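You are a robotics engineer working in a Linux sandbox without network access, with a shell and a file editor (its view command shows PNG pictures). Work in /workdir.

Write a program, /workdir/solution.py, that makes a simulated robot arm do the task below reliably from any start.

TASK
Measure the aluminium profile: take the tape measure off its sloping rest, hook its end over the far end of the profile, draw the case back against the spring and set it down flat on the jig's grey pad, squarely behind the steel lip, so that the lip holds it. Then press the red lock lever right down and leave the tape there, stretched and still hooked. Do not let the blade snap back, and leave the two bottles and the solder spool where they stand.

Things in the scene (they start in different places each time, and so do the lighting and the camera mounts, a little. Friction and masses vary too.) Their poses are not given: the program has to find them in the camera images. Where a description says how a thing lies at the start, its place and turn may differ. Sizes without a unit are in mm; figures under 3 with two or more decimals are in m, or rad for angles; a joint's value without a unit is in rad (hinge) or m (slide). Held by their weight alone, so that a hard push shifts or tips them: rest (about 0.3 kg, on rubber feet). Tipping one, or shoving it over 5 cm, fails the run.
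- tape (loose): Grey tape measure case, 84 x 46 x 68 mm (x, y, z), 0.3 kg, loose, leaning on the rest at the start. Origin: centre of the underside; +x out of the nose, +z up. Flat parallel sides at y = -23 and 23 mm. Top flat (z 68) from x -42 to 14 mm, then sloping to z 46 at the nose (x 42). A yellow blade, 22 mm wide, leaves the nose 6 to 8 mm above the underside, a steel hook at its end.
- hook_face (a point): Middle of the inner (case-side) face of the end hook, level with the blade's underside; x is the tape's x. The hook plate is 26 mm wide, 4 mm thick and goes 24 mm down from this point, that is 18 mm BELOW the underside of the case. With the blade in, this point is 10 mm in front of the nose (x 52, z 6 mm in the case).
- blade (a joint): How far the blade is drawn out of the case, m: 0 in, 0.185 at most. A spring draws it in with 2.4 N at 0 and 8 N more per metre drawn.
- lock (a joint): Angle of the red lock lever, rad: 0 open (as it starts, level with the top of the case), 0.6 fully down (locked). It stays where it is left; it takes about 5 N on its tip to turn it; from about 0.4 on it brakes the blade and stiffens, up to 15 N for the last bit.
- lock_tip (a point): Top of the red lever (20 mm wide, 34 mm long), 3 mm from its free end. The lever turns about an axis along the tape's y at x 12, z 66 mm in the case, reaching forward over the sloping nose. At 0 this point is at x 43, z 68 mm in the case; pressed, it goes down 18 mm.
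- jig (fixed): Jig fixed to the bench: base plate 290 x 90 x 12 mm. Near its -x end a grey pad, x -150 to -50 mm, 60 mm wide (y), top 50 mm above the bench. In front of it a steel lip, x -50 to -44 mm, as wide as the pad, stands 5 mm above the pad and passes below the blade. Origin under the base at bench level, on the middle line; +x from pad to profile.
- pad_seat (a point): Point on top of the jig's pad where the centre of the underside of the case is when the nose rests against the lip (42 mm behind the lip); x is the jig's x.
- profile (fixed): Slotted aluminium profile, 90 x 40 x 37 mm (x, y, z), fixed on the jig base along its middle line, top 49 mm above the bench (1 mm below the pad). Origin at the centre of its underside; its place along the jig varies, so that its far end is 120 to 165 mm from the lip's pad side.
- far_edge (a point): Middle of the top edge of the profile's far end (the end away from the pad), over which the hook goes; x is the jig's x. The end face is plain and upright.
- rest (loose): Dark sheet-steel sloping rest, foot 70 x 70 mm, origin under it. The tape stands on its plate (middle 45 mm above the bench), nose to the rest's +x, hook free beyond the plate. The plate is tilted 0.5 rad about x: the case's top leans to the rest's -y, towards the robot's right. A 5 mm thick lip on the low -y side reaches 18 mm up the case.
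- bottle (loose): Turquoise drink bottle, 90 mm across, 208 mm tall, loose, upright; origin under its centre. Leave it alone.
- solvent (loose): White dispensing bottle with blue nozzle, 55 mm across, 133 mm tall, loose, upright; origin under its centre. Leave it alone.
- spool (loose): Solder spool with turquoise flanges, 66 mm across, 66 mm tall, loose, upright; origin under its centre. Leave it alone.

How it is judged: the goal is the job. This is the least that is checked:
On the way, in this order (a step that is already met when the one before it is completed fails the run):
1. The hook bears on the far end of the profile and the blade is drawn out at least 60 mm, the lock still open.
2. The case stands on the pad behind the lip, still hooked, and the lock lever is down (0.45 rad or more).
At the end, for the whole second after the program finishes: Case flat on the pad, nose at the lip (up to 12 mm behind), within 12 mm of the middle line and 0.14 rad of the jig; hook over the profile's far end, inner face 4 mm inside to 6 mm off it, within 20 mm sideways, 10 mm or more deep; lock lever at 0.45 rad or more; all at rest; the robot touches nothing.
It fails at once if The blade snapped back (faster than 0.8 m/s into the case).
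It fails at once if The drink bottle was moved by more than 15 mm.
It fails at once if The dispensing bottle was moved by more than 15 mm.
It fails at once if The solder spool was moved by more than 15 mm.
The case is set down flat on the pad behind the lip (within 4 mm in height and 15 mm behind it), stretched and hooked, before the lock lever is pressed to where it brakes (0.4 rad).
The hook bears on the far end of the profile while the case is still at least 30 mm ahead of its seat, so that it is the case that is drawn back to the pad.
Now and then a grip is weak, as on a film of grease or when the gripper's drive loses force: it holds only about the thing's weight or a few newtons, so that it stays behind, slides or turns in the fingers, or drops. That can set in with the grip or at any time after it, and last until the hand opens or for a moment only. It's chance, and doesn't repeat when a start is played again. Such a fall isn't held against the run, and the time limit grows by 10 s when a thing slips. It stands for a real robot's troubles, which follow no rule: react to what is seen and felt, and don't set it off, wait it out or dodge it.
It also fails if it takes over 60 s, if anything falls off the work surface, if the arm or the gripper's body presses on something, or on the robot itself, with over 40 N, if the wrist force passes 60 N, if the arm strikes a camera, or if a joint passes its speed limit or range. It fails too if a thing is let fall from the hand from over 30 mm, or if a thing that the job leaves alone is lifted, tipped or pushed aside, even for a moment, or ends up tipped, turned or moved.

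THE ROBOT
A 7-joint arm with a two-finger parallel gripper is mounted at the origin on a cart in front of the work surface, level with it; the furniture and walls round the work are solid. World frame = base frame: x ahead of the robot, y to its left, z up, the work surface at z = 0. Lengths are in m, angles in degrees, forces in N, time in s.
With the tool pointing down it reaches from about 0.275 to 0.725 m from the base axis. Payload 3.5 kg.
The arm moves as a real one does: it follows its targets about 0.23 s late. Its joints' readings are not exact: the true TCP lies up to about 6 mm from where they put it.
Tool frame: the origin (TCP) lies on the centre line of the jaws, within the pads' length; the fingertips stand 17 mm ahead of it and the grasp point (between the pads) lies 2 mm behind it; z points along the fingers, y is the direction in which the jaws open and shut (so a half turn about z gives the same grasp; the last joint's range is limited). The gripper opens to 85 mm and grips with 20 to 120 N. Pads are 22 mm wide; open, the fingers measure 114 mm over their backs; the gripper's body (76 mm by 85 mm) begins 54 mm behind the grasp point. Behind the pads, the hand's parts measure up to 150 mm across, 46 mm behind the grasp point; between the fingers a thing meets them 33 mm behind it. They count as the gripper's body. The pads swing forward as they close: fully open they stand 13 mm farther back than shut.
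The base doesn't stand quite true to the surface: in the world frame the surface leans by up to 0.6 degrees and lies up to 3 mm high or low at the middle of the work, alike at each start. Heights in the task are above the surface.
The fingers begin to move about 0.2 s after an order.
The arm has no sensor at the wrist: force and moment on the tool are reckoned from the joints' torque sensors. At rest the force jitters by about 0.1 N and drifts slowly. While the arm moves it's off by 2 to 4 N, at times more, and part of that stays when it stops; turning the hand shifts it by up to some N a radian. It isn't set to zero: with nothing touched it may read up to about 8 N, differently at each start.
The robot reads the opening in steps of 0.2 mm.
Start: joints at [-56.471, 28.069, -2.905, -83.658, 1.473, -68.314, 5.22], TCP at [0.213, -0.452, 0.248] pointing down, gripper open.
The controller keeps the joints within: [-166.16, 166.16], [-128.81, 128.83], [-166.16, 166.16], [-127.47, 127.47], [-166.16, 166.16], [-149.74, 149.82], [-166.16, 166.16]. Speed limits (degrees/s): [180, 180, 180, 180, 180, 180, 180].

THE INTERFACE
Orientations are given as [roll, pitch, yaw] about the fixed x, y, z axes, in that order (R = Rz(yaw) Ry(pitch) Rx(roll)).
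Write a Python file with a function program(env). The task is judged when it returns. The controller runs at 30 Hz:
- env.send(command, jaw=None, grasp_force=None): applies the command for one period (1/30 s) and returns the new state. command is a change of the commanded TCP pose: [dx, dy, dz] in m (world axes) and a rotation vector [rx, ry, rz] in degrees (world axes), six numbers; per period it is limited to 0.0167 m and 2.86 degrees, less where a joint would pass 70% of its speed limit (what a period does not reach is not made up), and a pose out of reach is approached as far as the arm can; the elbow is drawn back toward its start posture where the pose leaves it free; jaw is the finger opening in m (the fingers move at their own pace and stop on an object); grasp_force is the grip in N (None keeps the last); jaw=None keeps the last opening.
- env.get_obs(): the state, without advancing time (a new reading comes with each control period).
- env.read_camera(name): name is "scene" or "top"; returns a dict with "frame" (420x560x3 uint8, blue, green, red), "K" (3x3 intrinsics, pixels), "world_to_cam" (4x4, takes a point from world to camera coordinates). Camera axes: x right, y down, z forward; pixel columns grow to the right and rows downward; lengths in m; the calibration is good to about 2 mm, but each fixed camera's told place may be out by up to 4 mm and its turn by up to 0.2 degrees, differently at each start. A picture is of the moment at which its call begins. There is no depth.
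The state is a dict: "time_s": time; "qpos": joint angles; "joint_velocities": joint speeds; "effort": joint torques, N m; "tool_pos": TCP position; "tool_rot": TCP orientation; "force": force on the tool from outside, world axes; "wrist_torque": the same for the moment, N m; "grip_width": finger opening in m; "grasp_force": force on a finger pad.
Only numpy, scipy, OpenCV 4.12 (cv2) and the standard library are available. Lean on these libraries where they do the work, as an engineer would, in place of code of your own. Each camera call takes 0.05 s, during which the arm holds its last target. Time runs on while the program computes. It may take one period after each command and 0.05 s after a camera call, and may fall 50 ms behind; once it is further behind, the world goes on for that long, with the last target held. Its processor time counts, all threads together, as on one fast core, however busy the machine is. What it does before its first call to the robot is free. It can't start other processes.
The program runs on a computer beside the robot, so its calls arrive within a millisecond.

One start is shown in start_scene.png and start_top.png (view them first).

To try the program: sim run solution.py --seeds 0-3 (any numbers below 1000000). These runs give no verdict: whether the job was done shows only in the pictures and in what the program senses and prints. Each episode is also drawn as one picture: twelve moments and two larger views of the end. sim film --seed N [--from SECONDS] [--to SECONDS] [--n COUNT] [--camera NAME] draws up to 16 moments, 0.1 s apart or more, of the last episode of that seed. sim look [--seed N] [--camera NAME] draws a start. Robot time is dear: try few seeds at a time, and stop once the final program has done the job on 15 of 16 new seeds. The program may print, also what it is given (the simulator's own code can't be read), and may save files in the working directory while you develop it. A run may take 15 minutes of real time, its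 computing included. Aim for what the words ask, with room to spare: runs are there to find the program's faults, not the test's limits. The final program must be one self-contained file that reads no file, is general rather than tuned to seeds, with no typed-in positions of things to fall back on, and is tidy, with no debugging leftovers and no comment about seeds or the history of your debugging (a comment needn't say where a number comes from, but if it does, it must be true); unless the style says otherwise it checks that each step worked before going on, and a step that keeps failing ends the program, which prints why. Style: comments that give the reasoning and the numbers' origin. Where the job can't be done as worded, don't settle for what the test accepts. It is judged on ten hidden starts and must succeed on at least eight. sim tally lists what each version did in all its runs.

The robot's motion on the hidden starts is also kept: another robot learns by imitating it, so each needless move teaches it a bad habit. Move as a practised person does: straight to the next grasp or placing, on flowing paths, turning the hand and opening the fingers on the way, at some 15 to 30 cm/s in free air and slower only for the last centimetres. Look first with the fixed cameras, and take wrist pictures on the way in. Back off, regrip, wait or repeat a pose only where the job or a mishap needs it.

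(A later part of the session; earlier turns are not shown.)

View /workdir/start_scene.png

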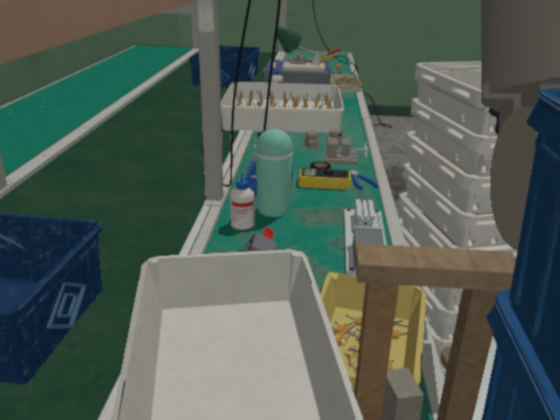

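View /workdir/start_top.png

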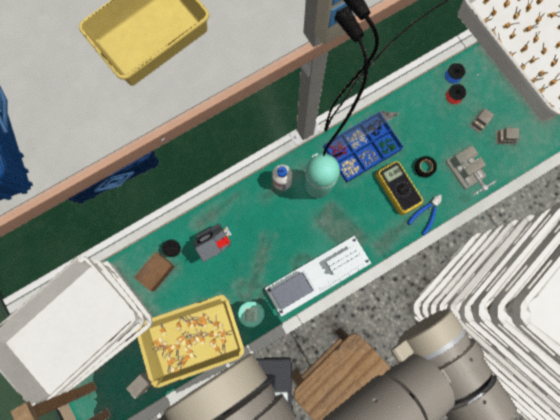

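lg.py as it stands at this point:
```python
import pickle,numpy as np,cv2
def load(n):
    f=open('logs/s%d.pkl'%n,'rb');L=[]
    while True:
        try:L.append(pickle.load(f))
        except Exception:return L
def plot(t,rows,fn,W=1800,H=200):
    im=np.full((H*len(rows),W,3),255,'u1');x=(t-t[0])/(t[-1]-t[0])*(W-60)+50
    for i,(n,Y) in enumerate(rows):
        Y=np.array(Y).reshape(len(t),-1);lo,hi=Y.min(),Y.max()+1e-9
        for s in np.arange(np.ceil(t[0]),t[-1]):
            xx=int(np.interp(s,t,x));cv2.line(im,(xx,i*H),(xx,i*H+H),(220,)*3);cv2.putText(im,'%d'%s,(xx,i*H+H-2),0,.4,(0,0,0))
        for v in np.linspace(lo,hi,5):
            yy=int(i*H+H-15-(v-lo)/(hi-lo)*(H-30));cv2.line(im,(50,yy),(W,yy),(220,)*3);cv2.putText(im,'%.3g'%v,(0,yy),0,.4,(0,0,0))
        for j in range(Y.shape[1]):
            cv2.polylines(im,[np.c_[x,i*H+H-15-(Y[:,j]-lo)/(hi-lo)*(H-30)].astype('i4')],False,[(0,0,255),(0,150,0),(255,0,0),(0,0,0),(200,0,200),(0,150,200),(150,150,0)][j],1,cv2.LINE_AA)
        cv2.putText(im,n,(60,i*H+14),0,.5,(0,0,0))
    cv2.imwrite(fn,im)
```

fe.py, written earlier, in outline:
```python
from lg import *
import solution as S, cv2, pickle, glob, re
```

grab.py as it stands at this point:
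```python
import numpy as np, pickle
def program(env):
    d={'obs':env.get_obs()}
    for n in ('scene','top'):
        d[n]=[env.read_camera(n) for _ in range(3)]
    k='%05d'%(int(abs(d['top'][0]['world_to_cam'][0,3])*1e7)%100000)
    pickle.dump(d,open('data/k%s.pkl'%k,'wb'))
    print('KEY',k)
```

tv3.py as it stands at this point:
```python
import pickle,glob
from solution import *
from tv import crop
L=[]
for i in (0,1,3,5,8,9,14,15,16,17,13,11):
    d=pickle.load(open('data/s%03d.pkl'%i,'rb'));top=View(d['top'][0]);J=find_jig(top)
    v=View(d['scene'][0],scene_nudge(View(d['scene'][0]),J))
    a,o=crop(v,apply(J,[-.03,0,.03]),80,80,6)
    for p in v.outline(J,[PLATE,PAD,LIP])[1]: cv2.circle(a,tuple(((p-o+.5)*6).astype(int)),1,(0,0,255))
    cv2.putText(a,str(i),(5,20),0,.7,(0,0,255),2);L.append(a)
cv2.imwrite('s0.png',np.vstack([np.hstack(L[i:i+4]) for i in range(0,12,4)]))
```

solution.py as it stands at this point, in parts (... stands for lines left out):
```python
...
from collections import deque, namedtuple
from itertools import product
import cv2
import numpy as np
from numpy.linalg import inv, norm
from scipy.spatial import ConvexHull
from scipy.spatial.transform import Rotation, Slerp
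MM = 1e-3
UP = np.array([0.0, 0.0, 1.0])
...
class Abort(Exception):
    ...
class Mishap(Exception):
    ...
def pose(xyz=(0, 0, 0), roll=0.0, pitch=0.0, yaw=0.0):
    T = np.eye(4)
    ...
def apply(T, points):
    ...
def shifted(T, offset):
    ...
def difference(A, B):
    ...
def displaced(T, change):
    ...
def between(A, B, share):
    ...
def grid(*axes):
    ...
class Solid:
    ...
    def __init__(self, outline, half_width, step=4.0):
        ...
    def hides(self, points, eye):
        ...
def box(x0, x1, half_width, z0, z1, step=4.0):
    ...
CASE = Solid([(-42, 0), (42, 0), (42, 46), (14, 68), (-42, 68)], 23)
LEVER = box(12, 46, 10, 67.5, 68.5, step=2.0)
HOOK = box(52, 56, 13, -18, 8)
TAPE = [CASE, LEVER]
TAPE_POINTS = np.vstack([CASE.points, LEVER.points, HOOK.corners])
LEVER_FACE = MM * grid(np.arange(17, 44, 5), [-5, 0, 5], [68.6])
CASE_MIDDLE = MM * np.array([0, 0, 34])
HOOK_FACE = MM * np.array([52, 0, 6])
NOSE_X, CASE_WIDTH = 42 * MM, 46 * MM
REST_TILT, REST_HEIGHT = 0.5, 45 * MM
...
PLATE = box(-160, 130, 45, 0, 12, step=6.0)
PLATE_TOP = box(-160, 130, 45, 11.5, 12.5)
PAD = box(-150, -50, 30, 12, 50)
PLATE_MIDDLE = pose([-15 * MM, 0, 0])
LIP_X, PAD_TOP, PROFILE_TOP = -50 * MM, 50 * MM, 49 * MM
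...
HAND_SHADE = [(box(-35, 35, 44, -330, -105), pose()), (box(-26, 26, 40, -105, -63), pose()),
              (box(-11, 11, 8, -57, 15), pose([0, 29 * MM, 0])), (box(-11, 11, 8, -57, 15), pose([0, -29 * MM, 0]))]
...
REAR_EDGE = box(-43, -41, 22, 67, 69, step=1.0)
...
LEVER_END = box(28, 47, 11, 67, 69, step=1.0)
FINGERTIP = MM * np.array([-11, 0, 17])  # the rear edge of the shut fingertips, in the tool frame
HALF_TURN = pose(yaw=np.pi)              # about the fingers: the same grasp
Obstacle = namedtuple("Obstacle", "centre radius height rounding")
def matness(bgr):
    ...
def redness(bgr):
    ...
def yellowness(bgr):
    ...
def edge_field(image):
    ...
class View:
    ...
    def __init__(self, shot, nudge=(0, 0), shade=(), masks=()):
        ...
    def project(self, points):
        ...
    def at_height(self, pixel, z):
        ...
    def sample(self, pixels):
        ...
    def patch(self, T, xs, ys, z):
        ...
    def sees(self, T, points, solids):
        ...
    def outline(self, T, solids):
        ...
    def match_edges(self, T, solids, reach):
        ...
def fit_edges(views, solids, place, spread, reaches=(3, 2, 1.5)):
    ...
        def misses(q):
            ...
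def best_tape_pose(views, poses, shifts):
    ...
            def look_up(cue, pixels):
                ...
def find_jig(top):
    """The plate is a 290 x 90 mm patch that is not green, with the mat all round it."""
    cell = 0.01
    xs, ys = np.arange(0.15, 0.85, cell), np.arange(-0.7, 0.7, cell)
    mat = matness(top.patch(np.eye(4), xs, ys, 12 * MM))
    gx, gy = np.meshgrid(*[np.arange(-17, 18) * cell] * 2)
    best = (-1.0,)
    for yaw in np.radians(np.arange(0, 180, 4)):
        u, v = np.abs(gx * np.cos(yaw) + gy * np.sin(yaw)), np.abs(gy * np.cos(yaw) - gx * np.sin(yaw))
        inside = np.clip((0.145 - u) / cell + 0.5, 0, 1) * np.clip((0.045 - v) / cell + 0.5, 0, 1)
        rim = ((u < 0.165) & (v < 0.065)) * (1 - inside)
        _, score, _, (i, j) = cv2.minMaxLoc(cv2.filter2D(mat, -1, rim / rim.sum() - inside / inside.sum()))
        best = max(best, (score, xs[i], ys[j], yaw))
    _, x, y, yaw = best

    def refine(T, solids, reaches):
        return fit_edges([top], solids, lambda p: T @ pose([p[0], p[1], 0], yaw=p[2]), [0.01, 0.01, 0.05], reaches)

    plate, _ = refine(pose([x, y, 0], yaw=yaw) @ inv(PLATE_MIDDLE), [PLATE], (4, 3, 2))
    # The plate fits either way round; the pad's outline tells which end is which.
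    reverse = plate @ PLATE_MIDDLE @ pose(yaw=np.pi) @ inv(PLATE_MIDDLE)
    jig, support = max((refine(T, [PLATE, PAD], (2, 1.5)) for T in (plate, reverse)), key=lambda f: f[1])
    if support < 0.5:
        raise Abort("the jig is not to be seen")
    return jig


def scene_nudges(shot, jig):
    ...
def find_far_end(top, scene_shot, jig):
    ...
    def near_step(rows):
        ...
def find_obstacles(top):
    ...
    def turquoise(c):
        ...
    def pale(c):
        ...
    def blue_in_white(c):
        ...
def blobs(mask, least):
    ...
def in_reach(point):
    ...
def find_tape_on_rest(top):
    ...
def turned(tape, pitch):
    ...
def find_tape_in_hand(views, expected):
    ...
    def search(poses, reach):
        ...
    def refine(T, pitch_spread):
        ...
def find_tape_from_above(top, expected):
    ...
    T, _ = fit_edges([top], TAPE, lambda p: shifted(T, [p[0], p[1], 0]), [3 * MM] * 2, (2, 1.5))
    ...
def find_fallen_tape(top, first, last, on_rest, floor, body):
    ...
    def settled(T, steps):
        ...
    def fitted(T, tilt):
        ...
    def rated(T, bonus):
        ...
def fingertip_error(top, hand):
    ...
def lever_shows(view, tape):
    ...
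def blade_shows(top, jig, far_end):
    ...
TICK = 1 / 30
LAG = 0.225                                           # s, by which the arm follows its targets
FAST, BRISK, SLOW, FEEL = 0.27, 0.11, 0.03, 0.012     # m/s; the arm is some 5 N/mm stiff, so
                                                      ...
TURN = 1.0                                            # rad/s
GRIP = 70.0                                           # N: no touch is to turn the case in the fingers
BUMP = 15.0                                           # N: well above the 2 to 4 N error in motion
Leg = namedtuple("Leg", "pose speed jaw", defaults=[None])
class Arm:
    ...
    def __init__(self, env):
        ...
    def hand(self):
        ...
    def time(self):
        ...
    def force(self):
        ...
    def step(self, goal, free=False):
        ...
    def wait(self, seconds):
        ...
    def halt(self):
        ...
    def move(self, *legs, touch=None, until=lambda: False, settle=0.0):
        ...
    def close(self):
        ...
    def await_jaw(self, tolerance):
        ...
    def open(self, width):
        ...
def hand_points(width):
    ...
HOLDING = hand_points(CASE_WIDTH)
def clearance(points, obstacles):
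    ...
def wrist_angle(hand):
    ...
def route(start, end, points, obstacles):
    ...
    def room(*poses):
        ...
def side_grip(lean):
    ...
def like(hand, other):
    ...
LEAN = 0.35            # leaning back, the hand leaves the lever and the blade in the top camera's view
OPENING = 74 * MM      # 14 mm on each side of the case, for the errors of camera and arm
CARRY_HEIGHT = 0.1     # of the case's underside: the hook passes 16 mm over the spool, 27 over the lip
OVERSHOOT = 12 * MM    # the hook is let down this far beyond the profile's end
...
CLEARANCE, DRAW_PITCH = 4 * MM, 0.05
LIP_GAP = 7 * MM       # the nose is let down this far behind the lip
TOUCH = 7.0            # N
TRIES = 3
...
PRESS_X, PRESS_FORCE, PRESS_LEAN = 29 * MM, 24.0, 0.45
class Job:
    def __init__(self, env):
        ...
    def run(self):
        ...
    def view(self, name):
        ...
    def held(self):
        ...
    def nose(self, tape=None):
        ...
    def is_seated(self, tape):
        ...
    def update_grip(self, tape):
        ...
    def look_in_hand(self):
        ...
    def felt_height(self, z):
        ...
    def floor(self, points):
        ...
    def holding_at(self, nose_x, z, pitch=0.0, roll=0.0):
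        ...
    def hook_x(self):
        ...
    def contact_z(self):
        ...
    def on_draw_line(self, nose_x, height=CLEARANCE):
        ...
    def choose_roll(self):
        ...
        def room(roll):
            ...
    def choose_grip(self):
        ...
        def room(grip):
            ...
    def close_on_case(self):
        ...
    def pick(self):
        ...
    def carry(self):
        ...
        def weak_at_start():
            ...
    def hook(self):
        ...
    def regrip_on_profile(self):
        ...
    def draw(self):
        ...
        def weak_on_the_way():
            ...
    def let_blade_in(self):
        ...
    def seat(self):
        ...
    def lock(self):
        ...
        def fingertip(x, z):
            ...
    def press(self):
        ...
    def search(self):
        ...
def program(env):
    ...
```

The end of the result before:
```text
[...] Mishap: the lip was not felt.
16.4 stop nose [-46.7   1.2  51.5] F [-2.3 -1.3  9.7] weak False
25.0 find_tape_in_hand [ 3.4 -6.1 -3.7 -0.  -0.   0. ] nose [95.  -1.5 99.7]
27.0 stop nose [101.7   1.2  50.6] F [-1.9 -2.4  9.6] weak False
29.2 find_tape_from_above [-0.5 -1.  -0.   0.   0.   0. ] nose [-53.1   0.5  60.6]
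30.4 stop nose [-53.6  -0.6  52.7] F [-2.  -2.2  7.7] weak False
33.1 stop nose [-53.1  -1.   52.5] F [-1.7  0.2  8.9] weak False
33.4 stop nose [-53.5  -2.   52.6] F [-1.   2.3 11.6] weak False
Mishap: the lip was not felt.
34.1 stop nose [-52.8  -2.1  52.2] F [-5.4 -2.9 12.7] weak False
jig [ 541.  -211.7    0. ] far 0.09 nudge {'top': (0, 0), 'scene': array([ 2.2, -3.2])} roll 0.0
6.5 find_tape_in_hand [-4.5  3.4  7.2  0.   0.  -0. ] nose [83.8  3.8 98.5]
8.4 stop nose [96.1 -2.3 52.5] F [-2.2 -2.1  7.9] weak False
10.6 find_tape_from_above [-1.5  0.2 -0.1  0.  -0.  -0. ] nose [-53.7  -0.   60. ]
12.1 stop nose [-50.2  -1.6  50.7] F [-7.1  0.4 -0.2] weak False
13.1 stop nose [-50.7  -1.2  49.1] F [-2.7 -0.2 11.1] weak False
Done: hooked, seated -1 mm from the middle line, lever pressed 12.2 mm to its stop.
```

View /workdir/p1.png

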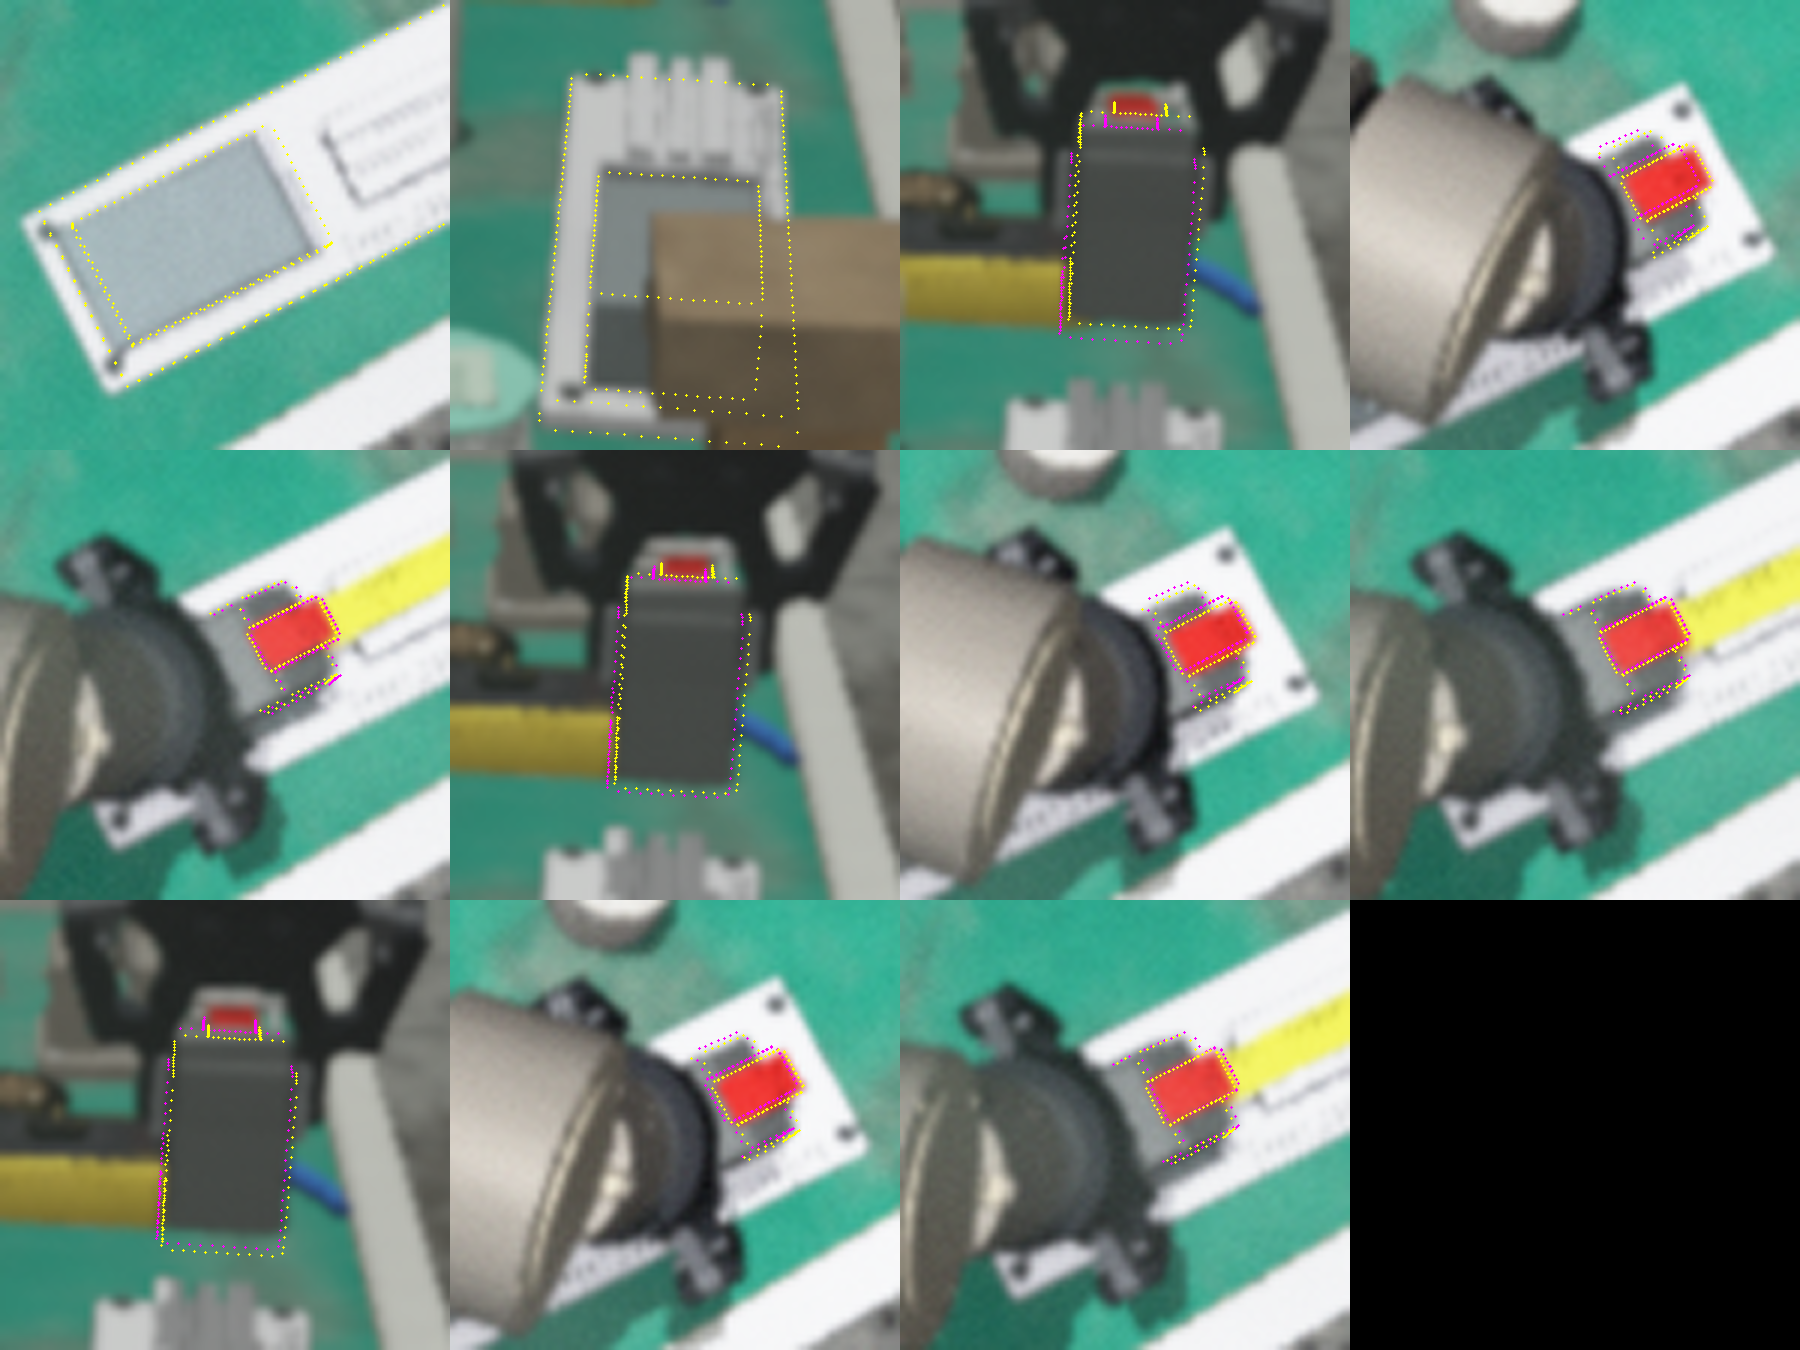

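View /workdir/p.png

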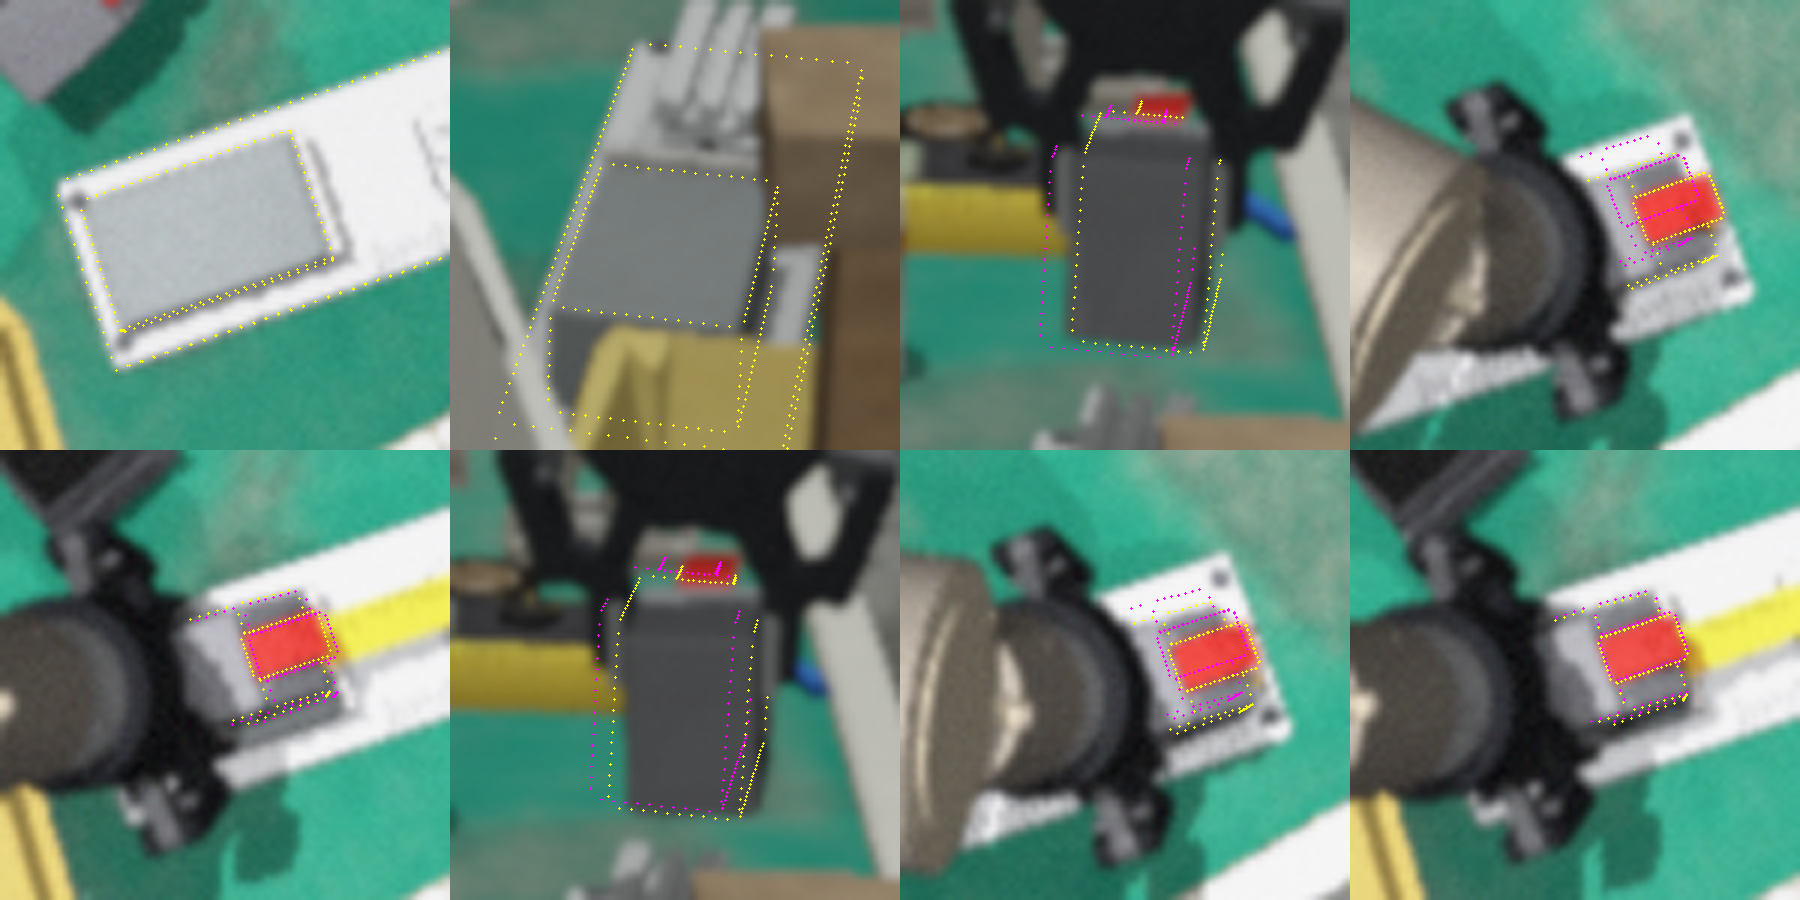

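```bash
cd /workdir && cat > grab.py <<'E'
import numpy as np, pickle
def program(env):
    d={'obs':env.get_obs()}
    for n in ('top','scene'):
        d[n]=[env.read_camera(n)]
    k='%05d'%(int(abs(d['top'][0]['world_to_cam'][0,3])*1e7)%100000)
    pickle.dump(d,open('data/k%s.pkl'%k,'wb'))
    print('KEY',k)
E
sim run grab.py --seeds 20-49 > g.log; tail -2 g.log; python3 - <<'E'
import re,os
for s,k in re.findall(r'seed (\d+):.*?KEY (\d+)',open('g.log').read(),re.S): os.rename('data/k%s.pkl'%k,'data/s%03d.pkl'%int(s))
E
ls data | wc -l
```

View /workdir/p2.png

```text
    KEY 80463
30 run
50
```

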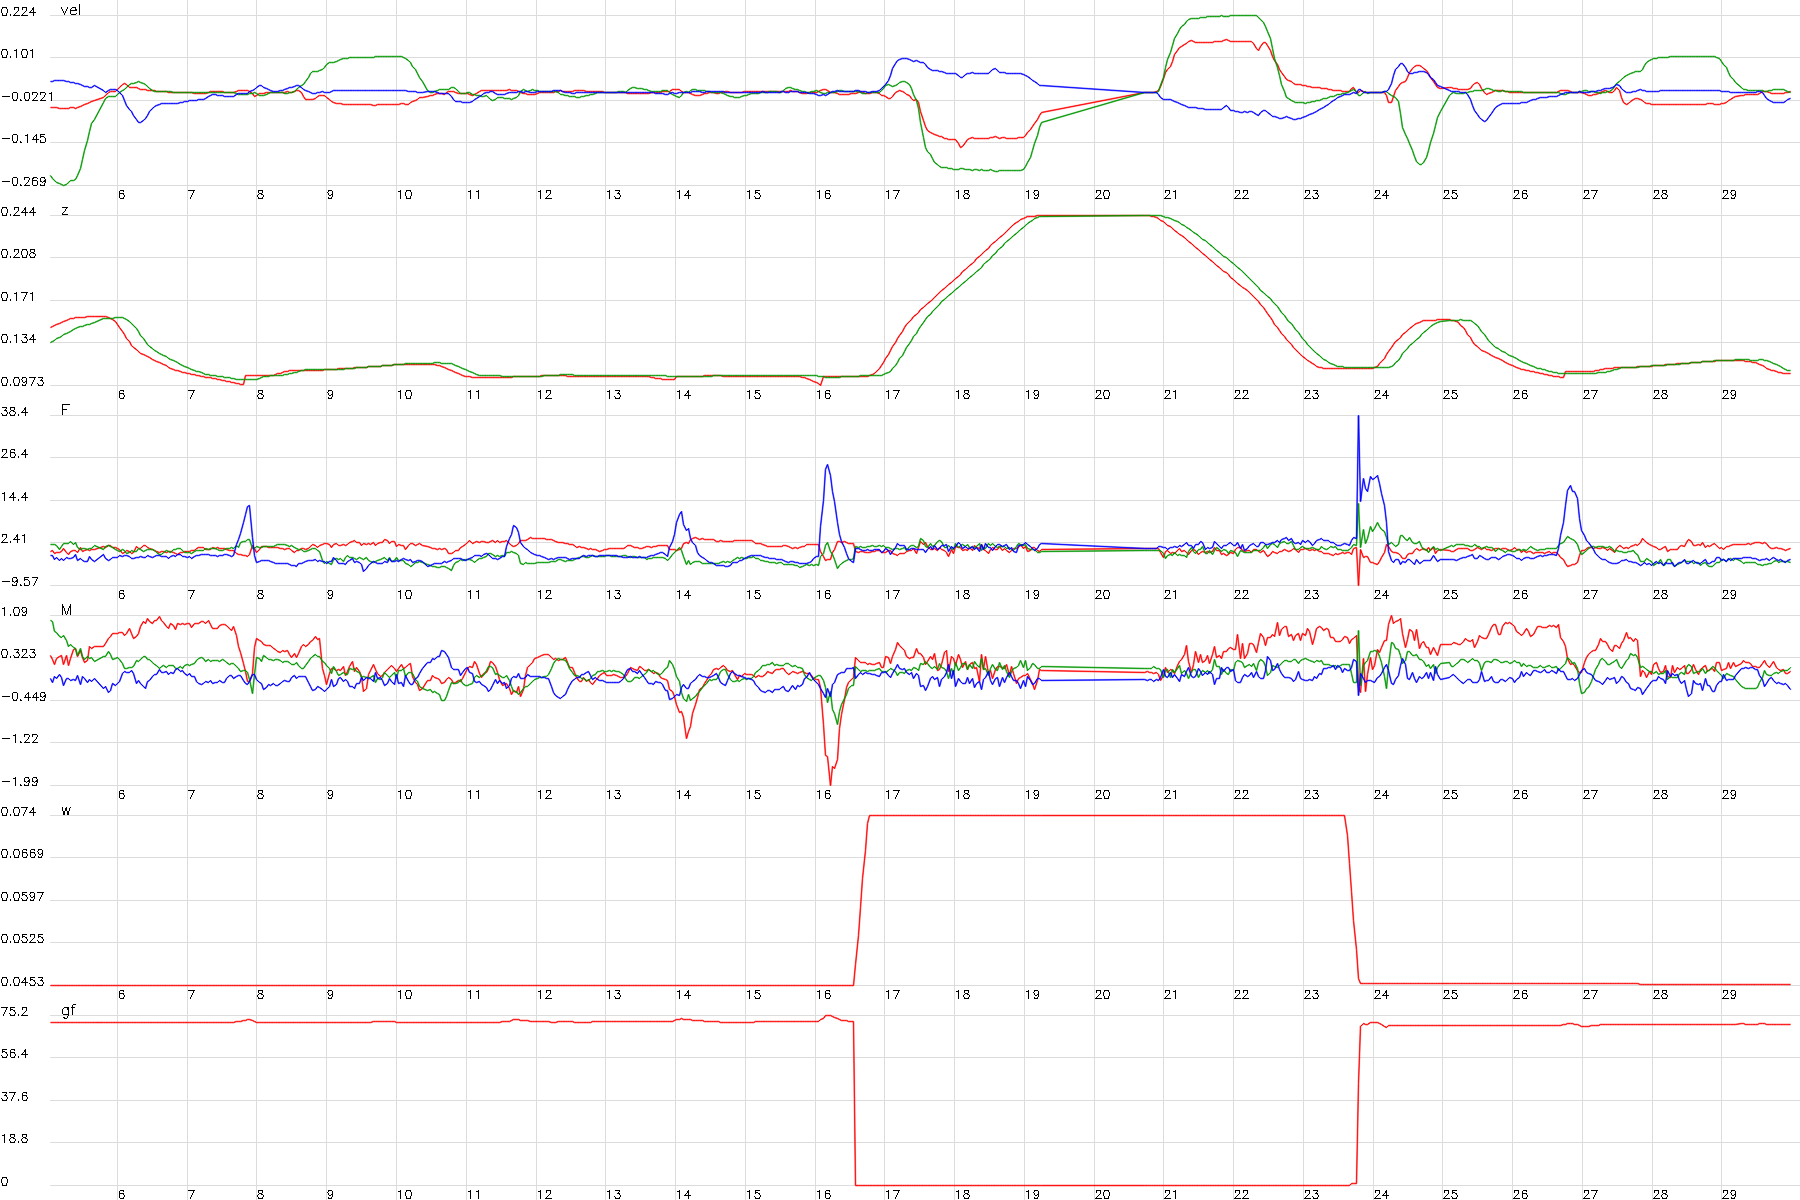

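```bash
cd /workdir && python3 - <<'E'
from lg import *
import solution as S
np.set_printoptions(suppress=True,linewidth=170,precision=1)
for n in (114,115):
    L=[l[1] for l in load(n) if l[0]=='cmd']
    gf=np.array([o['grasp_force'] for o in L]);F=np.array([o['force'] for o in L]);t=np.array([o['time_s'] for o in L]);w=np.array([o['grip_width'] for o in L])
    for k in np.flatnonzero((gf[1:]>20)&(gf[:-1]<=20))+1:
        R=S.pose((0,0,0),*np.radians(L[k]['tool_rot']))[:3,:3]; d=(F[k-3:k+6]-F[k-10:k-6].mean(0))@R
        print(n,round(t[k],1),'tilt',R[:,2]*10,'w',w[k-2:k+3]*1e3,'gf',gf[k-2:k+4]);print(d.T)
    a=np.linalg.norm(F,axis=1);print([(round(t[k],1),round(a[k])) for k in np.flatnonzero(a>30)])
E
python3 - <<'E'
s=open('/workdir/solution.py').read()
s=s.replace('''    # The plate fits either way round; the pad's outline tells which end is which.
    reverse = plate @ PLATE_MIDDLE @ pose(yaw=np.pi) @ inv(PLATE_MIDDLE)
    jig, support = max((refine(T, [PLATE, PAD], (2, 1.5)) for T in (plate, reverse)), key=lambda f: f[1])
''','''    # The plate fits either way round; the pad's outline tells which end is which. The pad's
    # rear edge can be taken for the plate's, so the fit starts from several places along it.
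    reverse = plate @ PLATE_MIDDLE @ pose(yaw=np.pi) @ inv(PLATE_MIDDLE)
    starts = [T @ pose([dx * MM, 0, 0]) for T in (plate, reverse) for dx in (-7, 0, 7)]
    jig, support = max((refine(T, [PLATE, PAD], (2, 1.5)) for T in starts), key=lambda f: f[1])
''')
open('/workdir/solution.py','w').write(s)
E
cat > jg.py <<'E'
from fe import *
import solution_v22 as O
R=[]
for n,t,s in shots():
    top=S.View(t); jig=S.find_jig(top); old=O.find_jig(top)
    sup=lambda T:S.fit_edges([top],[S.PLATE,S.PAD],lambda p:T@S.pose([p[0],0,0]),[1e-5],(1.5,))[1]
    fe,nu=S.find_far_end(top,s,jig)
    # independent check: mat-to-plate transitions at both ends
    xs=np.arange(-185,155,.5)*MM; m=S.matness(top.patch(jig,xs,np.arange(-25,26,5)*MM,12*MM)); m=np.median(m,0); i=np.flatnonzero(m<.5*np.median(m[:20]))
    print(n,'moved %.1f'%(1e3*(S.inv(old)@jig)[0,3]),'sup',np.round([sup(jig@S.pose([d*MM,0,0])) for d in (-7,0,7)],2),'ends',xs[i[[0,-1]]].round(4)*1e3,'far',round(fe*1e3),nu.round(1))
    x2=np.arange(-175,145)*MM;y2=np.arange(-55,56)*MM
    a=top.patch(jig,x2,y2,S.PAD_TOP).clip(0,255).astype(np.uint8)
    for x in (-150,-50,fe*1e3-90,fe*1e3): cv2.line(a,(int(x+175),0),(int(x+175),30),(0,0,255))
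    cv2.putText(a,str(n),(2,14),0,.5,(255,0,0),2);R.append(a)
while len(R)%5:R.append(R[0]*0)
cv2.imwrite('p.png',np.vstack([np.hstack(R[i:i+5]) for i in range(0,len(R),5)]))
E
python3 jg.py
```

View /workdir/p.png

```text
114 3.9 tilt [ 5.7  0.5 -8.2] w [51.3 46.3 45.3 45.3 45.3] gf [11.7 15.1 67.1 68.2 67.7 67.7]
[[  0.2  -0.7  -1.3   0.1  -1.5  -0.3  -0.5  -0.8  -0.4]
 [-14.1 -22.1 -29.5 -27.2 -27.3 -25.2 -26.  -26.5 -25.9]
 [-15.2 -24.2 -30.1 -34.9 -42.7 -36.7 -38.9 -39.1 -38.2]]
114 23.8 tilt [ 2.2 -3.9 -8.9] w [56.3 51.3 46.5 45.6 45.6] gf [ 0.8  0.8 44.8 70.2 71.5 71.2]
[[ -0.    0.2   0.5   2.8   5.2   3.1   5.3   3.9   2.4]
 [  0.1  -2.   -2.1   1.   -2.3  -2.4  -1.3  -1.4  -1.4]
 [ -1.5  -2.   -1.7 -39.7 -11.  -19.1 -15.1 -14.7 -20.4]]
114 42.4 tilt [-2.7  6.1 -7.5] w [51.3 46.1 43.3 43.2 43.2] gf [ 0.8  3.7 70.9 70.5 70.6 70.5]
[[-1.3 -1.4 -1.4 -2.4 -0.9 -1.3 -1.8 -2.3 -2.5]
 [ 1.8  1.9  2.4  1.2  0.6  0.1  0.3  0.3  0.5]
 [-1.8 -1.2 -0.9 -1.8 -1.8 -3.4 -3.  -3.3 -3.5]]
[(np.float64(3.8), 36), (np.float64(3.8), 45), (np.float64(3.9), 48), (np.float64(3.9), 54), (np.float64(3.9), 48), (np.float64(4.0), 50), (np.float64(4.0), 51), (np.float64(4.0), 50), (np.float64(4.1), 50), (np.float64(4.1), 50), (np.float64(4.1), 50), (np.float64(4.2), 47), (np.float64(4.2), 38), (np.float64(23.8), 42), (np.float64(33.9), 36), (np.float64(34.0), 44), (np.float64(34.0), 39), (np.float64(34.0), 35)]
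115 4.3 tilt [ 5.3  2.  -8.2] w [51.3 46.1 45.3 45.3 45.3] gf [ 0.   8.9 71.6 73.9 72.9 72.7]
[[ -0.3  -0.3  -1.5   3.1  -1.    0.4   0.9   0.4  -0.1]
 [ -0.1  -0.1 -12.9   0.2  -5.4  -5.6  -2.8  -3.6  -3.8]
 [ -0.   -0.  -14.8   2.4 -13.   -5.7  -0.9  -5.4  -4.7]]
115 20.8 tilt [ 2.9 -4.3 -8.6] w [51.3 46.1 45.5 45.5 45.5] gf [ 0.4 18.8 71.1 71.6 71.8 71.7]
[[ -0.4  -0.6   1.3   2.7   2.3   3.7   3.2   3.5   4.2]
 [ -1.2  -1.2   1.6   0.6  -0.2   1.5   1.1   1.3   1.7]
 [ -1.8  -1.8 -15.3  -6.6 -12.2 -11.  -11.7 -14.  -12.9]]
115 39.3 tilt [ 2.8 -4.3 -8.6] w [51.3 46.1 45.3 45.3 45.3] gf [ 1.9  0.6 71.4 71.7 71.9 72. ]
[[  0.5  -1.    0.3   2.    1.1   2.9   3.1   2.9   3.2]
 [  1.    0.2  -0.1   1.5   1.1   2.3   2.7   2.6   3.1]
 [ -0.3  -4.1  -1.5  -4.4  -8.4  -7.5  -8.9 -11.2 -10.2]]
115 58.1 tilt [ 2.6 -4.4 -8.6] w [51.3 46.1 45.3 45.3 45.3] gf [ 0.4  0.9 71.4 71.8 72.  72. ]
[[ -0.    0.2   0.    2.3   1.4   3.8   3.8   2.7   3.2]
 [  0.1  -0.6  -0.7   0.7   0.2   1.9   1.9   1.3   1.7]
 [ -0.1  -0.5  -0.4  -3.6  -8.2  -7.2  -8.3 -10.5  -9.3]]
[(np.float64(67.6), 34), (np.float64(67.6), 67), (np.float64(67.7), 65), (np.float64(67.7), 64), (np.float64(67.7), 50), (np.float64(67.8), 41)]
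0 moved 0.0 sup [0.63 0.88 0.69] ends [-160.5  132. ] far 108 [3.2 1.1]
1 moved 0.0 sup [0.73 0.94 0.69] ends [-161.5  131. ] far 84 [-1.2  0.8]
2 moved 0.0 sup [0.55 0.79 0.62] ends [-160.   131.5] far 100 [0.9 3.5]
3 moved 0.0 sup [0.68 0.96 0.71] ends [-161.   131.5] far 77 [-1.5 -0.1]
4 moved 0.0 sup [0.67 0.89 0.66] ends [-162.  131.] far 99 [-1.9 -1.3]
5 moved 0.0 sup [0.65 0.85 0.71] ends [-160.5  131.5] far 73 [-2.5 -0.7]
6 moved 0.0 sup [0.66 0.78 0.65] ends [-162.   130.5] far 117 [-1.4 -0.4]
7 moved 0.0 sup [0.75 0.93 0.81] ends [-161.5  131. ] far 103 [1.8 1.5]
8 moved -0.0 sup [0.63 0.9  0.71] ends [-160.5  132.5] far 77 [-1.9 -1. ]
9 moved 0.0 sup [0.67 0.83 0.75] ends [-161.   131.5] far 103 [2.9 0.8]
10 moved 0.0 sup [0.67 0.84 0.74] ends [-160.5  130.5] far 94 [0.7 0.1]
11 moved 0.0 sup [0.66 0.85 0.69] ends [-161.5  130. ] far 79 [-2.2  1. ]
12 moved 0.0 sup [0.71 0.88 0.71] ends [-161.5  130.5] far 88 [ 1.  -0.8]
13 moved 0.0 sup [0.71 0.85 0.73] ends [-161.   131.5] far 76 [ 2.2 -0.1]
14 moved 0.0 sup [0.72 0.89 0.72] ends [-161.  132.] far 100 [-0.7 -0.5]
15 moved 0.0 sup [0.72 0.84 0.73] ends [-161.  130.] far 97 [1.9 0.9]
16 moved 0.0 sup [0.61 0.76 0.61] ends [-161.   130.5] far 77 [-0.6  2.3]
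17 moved -0.0 sup [0.61 0.83 0.68] ends [-161.  130.] far 80 [-3.  -0.5]
18 moved 0.0 sup [0.78 0.94 0.82] ends [-161.   129.5] far 116 [2.1 0.5]
19 moved 0.0 sup [0.61 0.83 0.66] ends [-162.  130.] far 85 [ 2.1 -0.5]
20 moved -0.0 sup [0.65 0.79 0.58] ends [-163.5  131. ] far 88 [ 0.8 -0.8]
21 moved 0.0 sup [0.75 0.92 0.6 ] ends [-162.   129.5] far 98 [ 1.3 -1. ]
Traceback (most recent call last):
  File "/workdir/jg.py", line 5, in <module>
    top=S.View(t); jig=S.find_jig(top); old=O.find_jig(top)
                       ~~~~~~~~~~^^^^^
  File "/workdir/solution.py", line 309, in find_jig
    raise Abort("the jig is not to be seen")
solution.Abort: the jig is not to be seen
```

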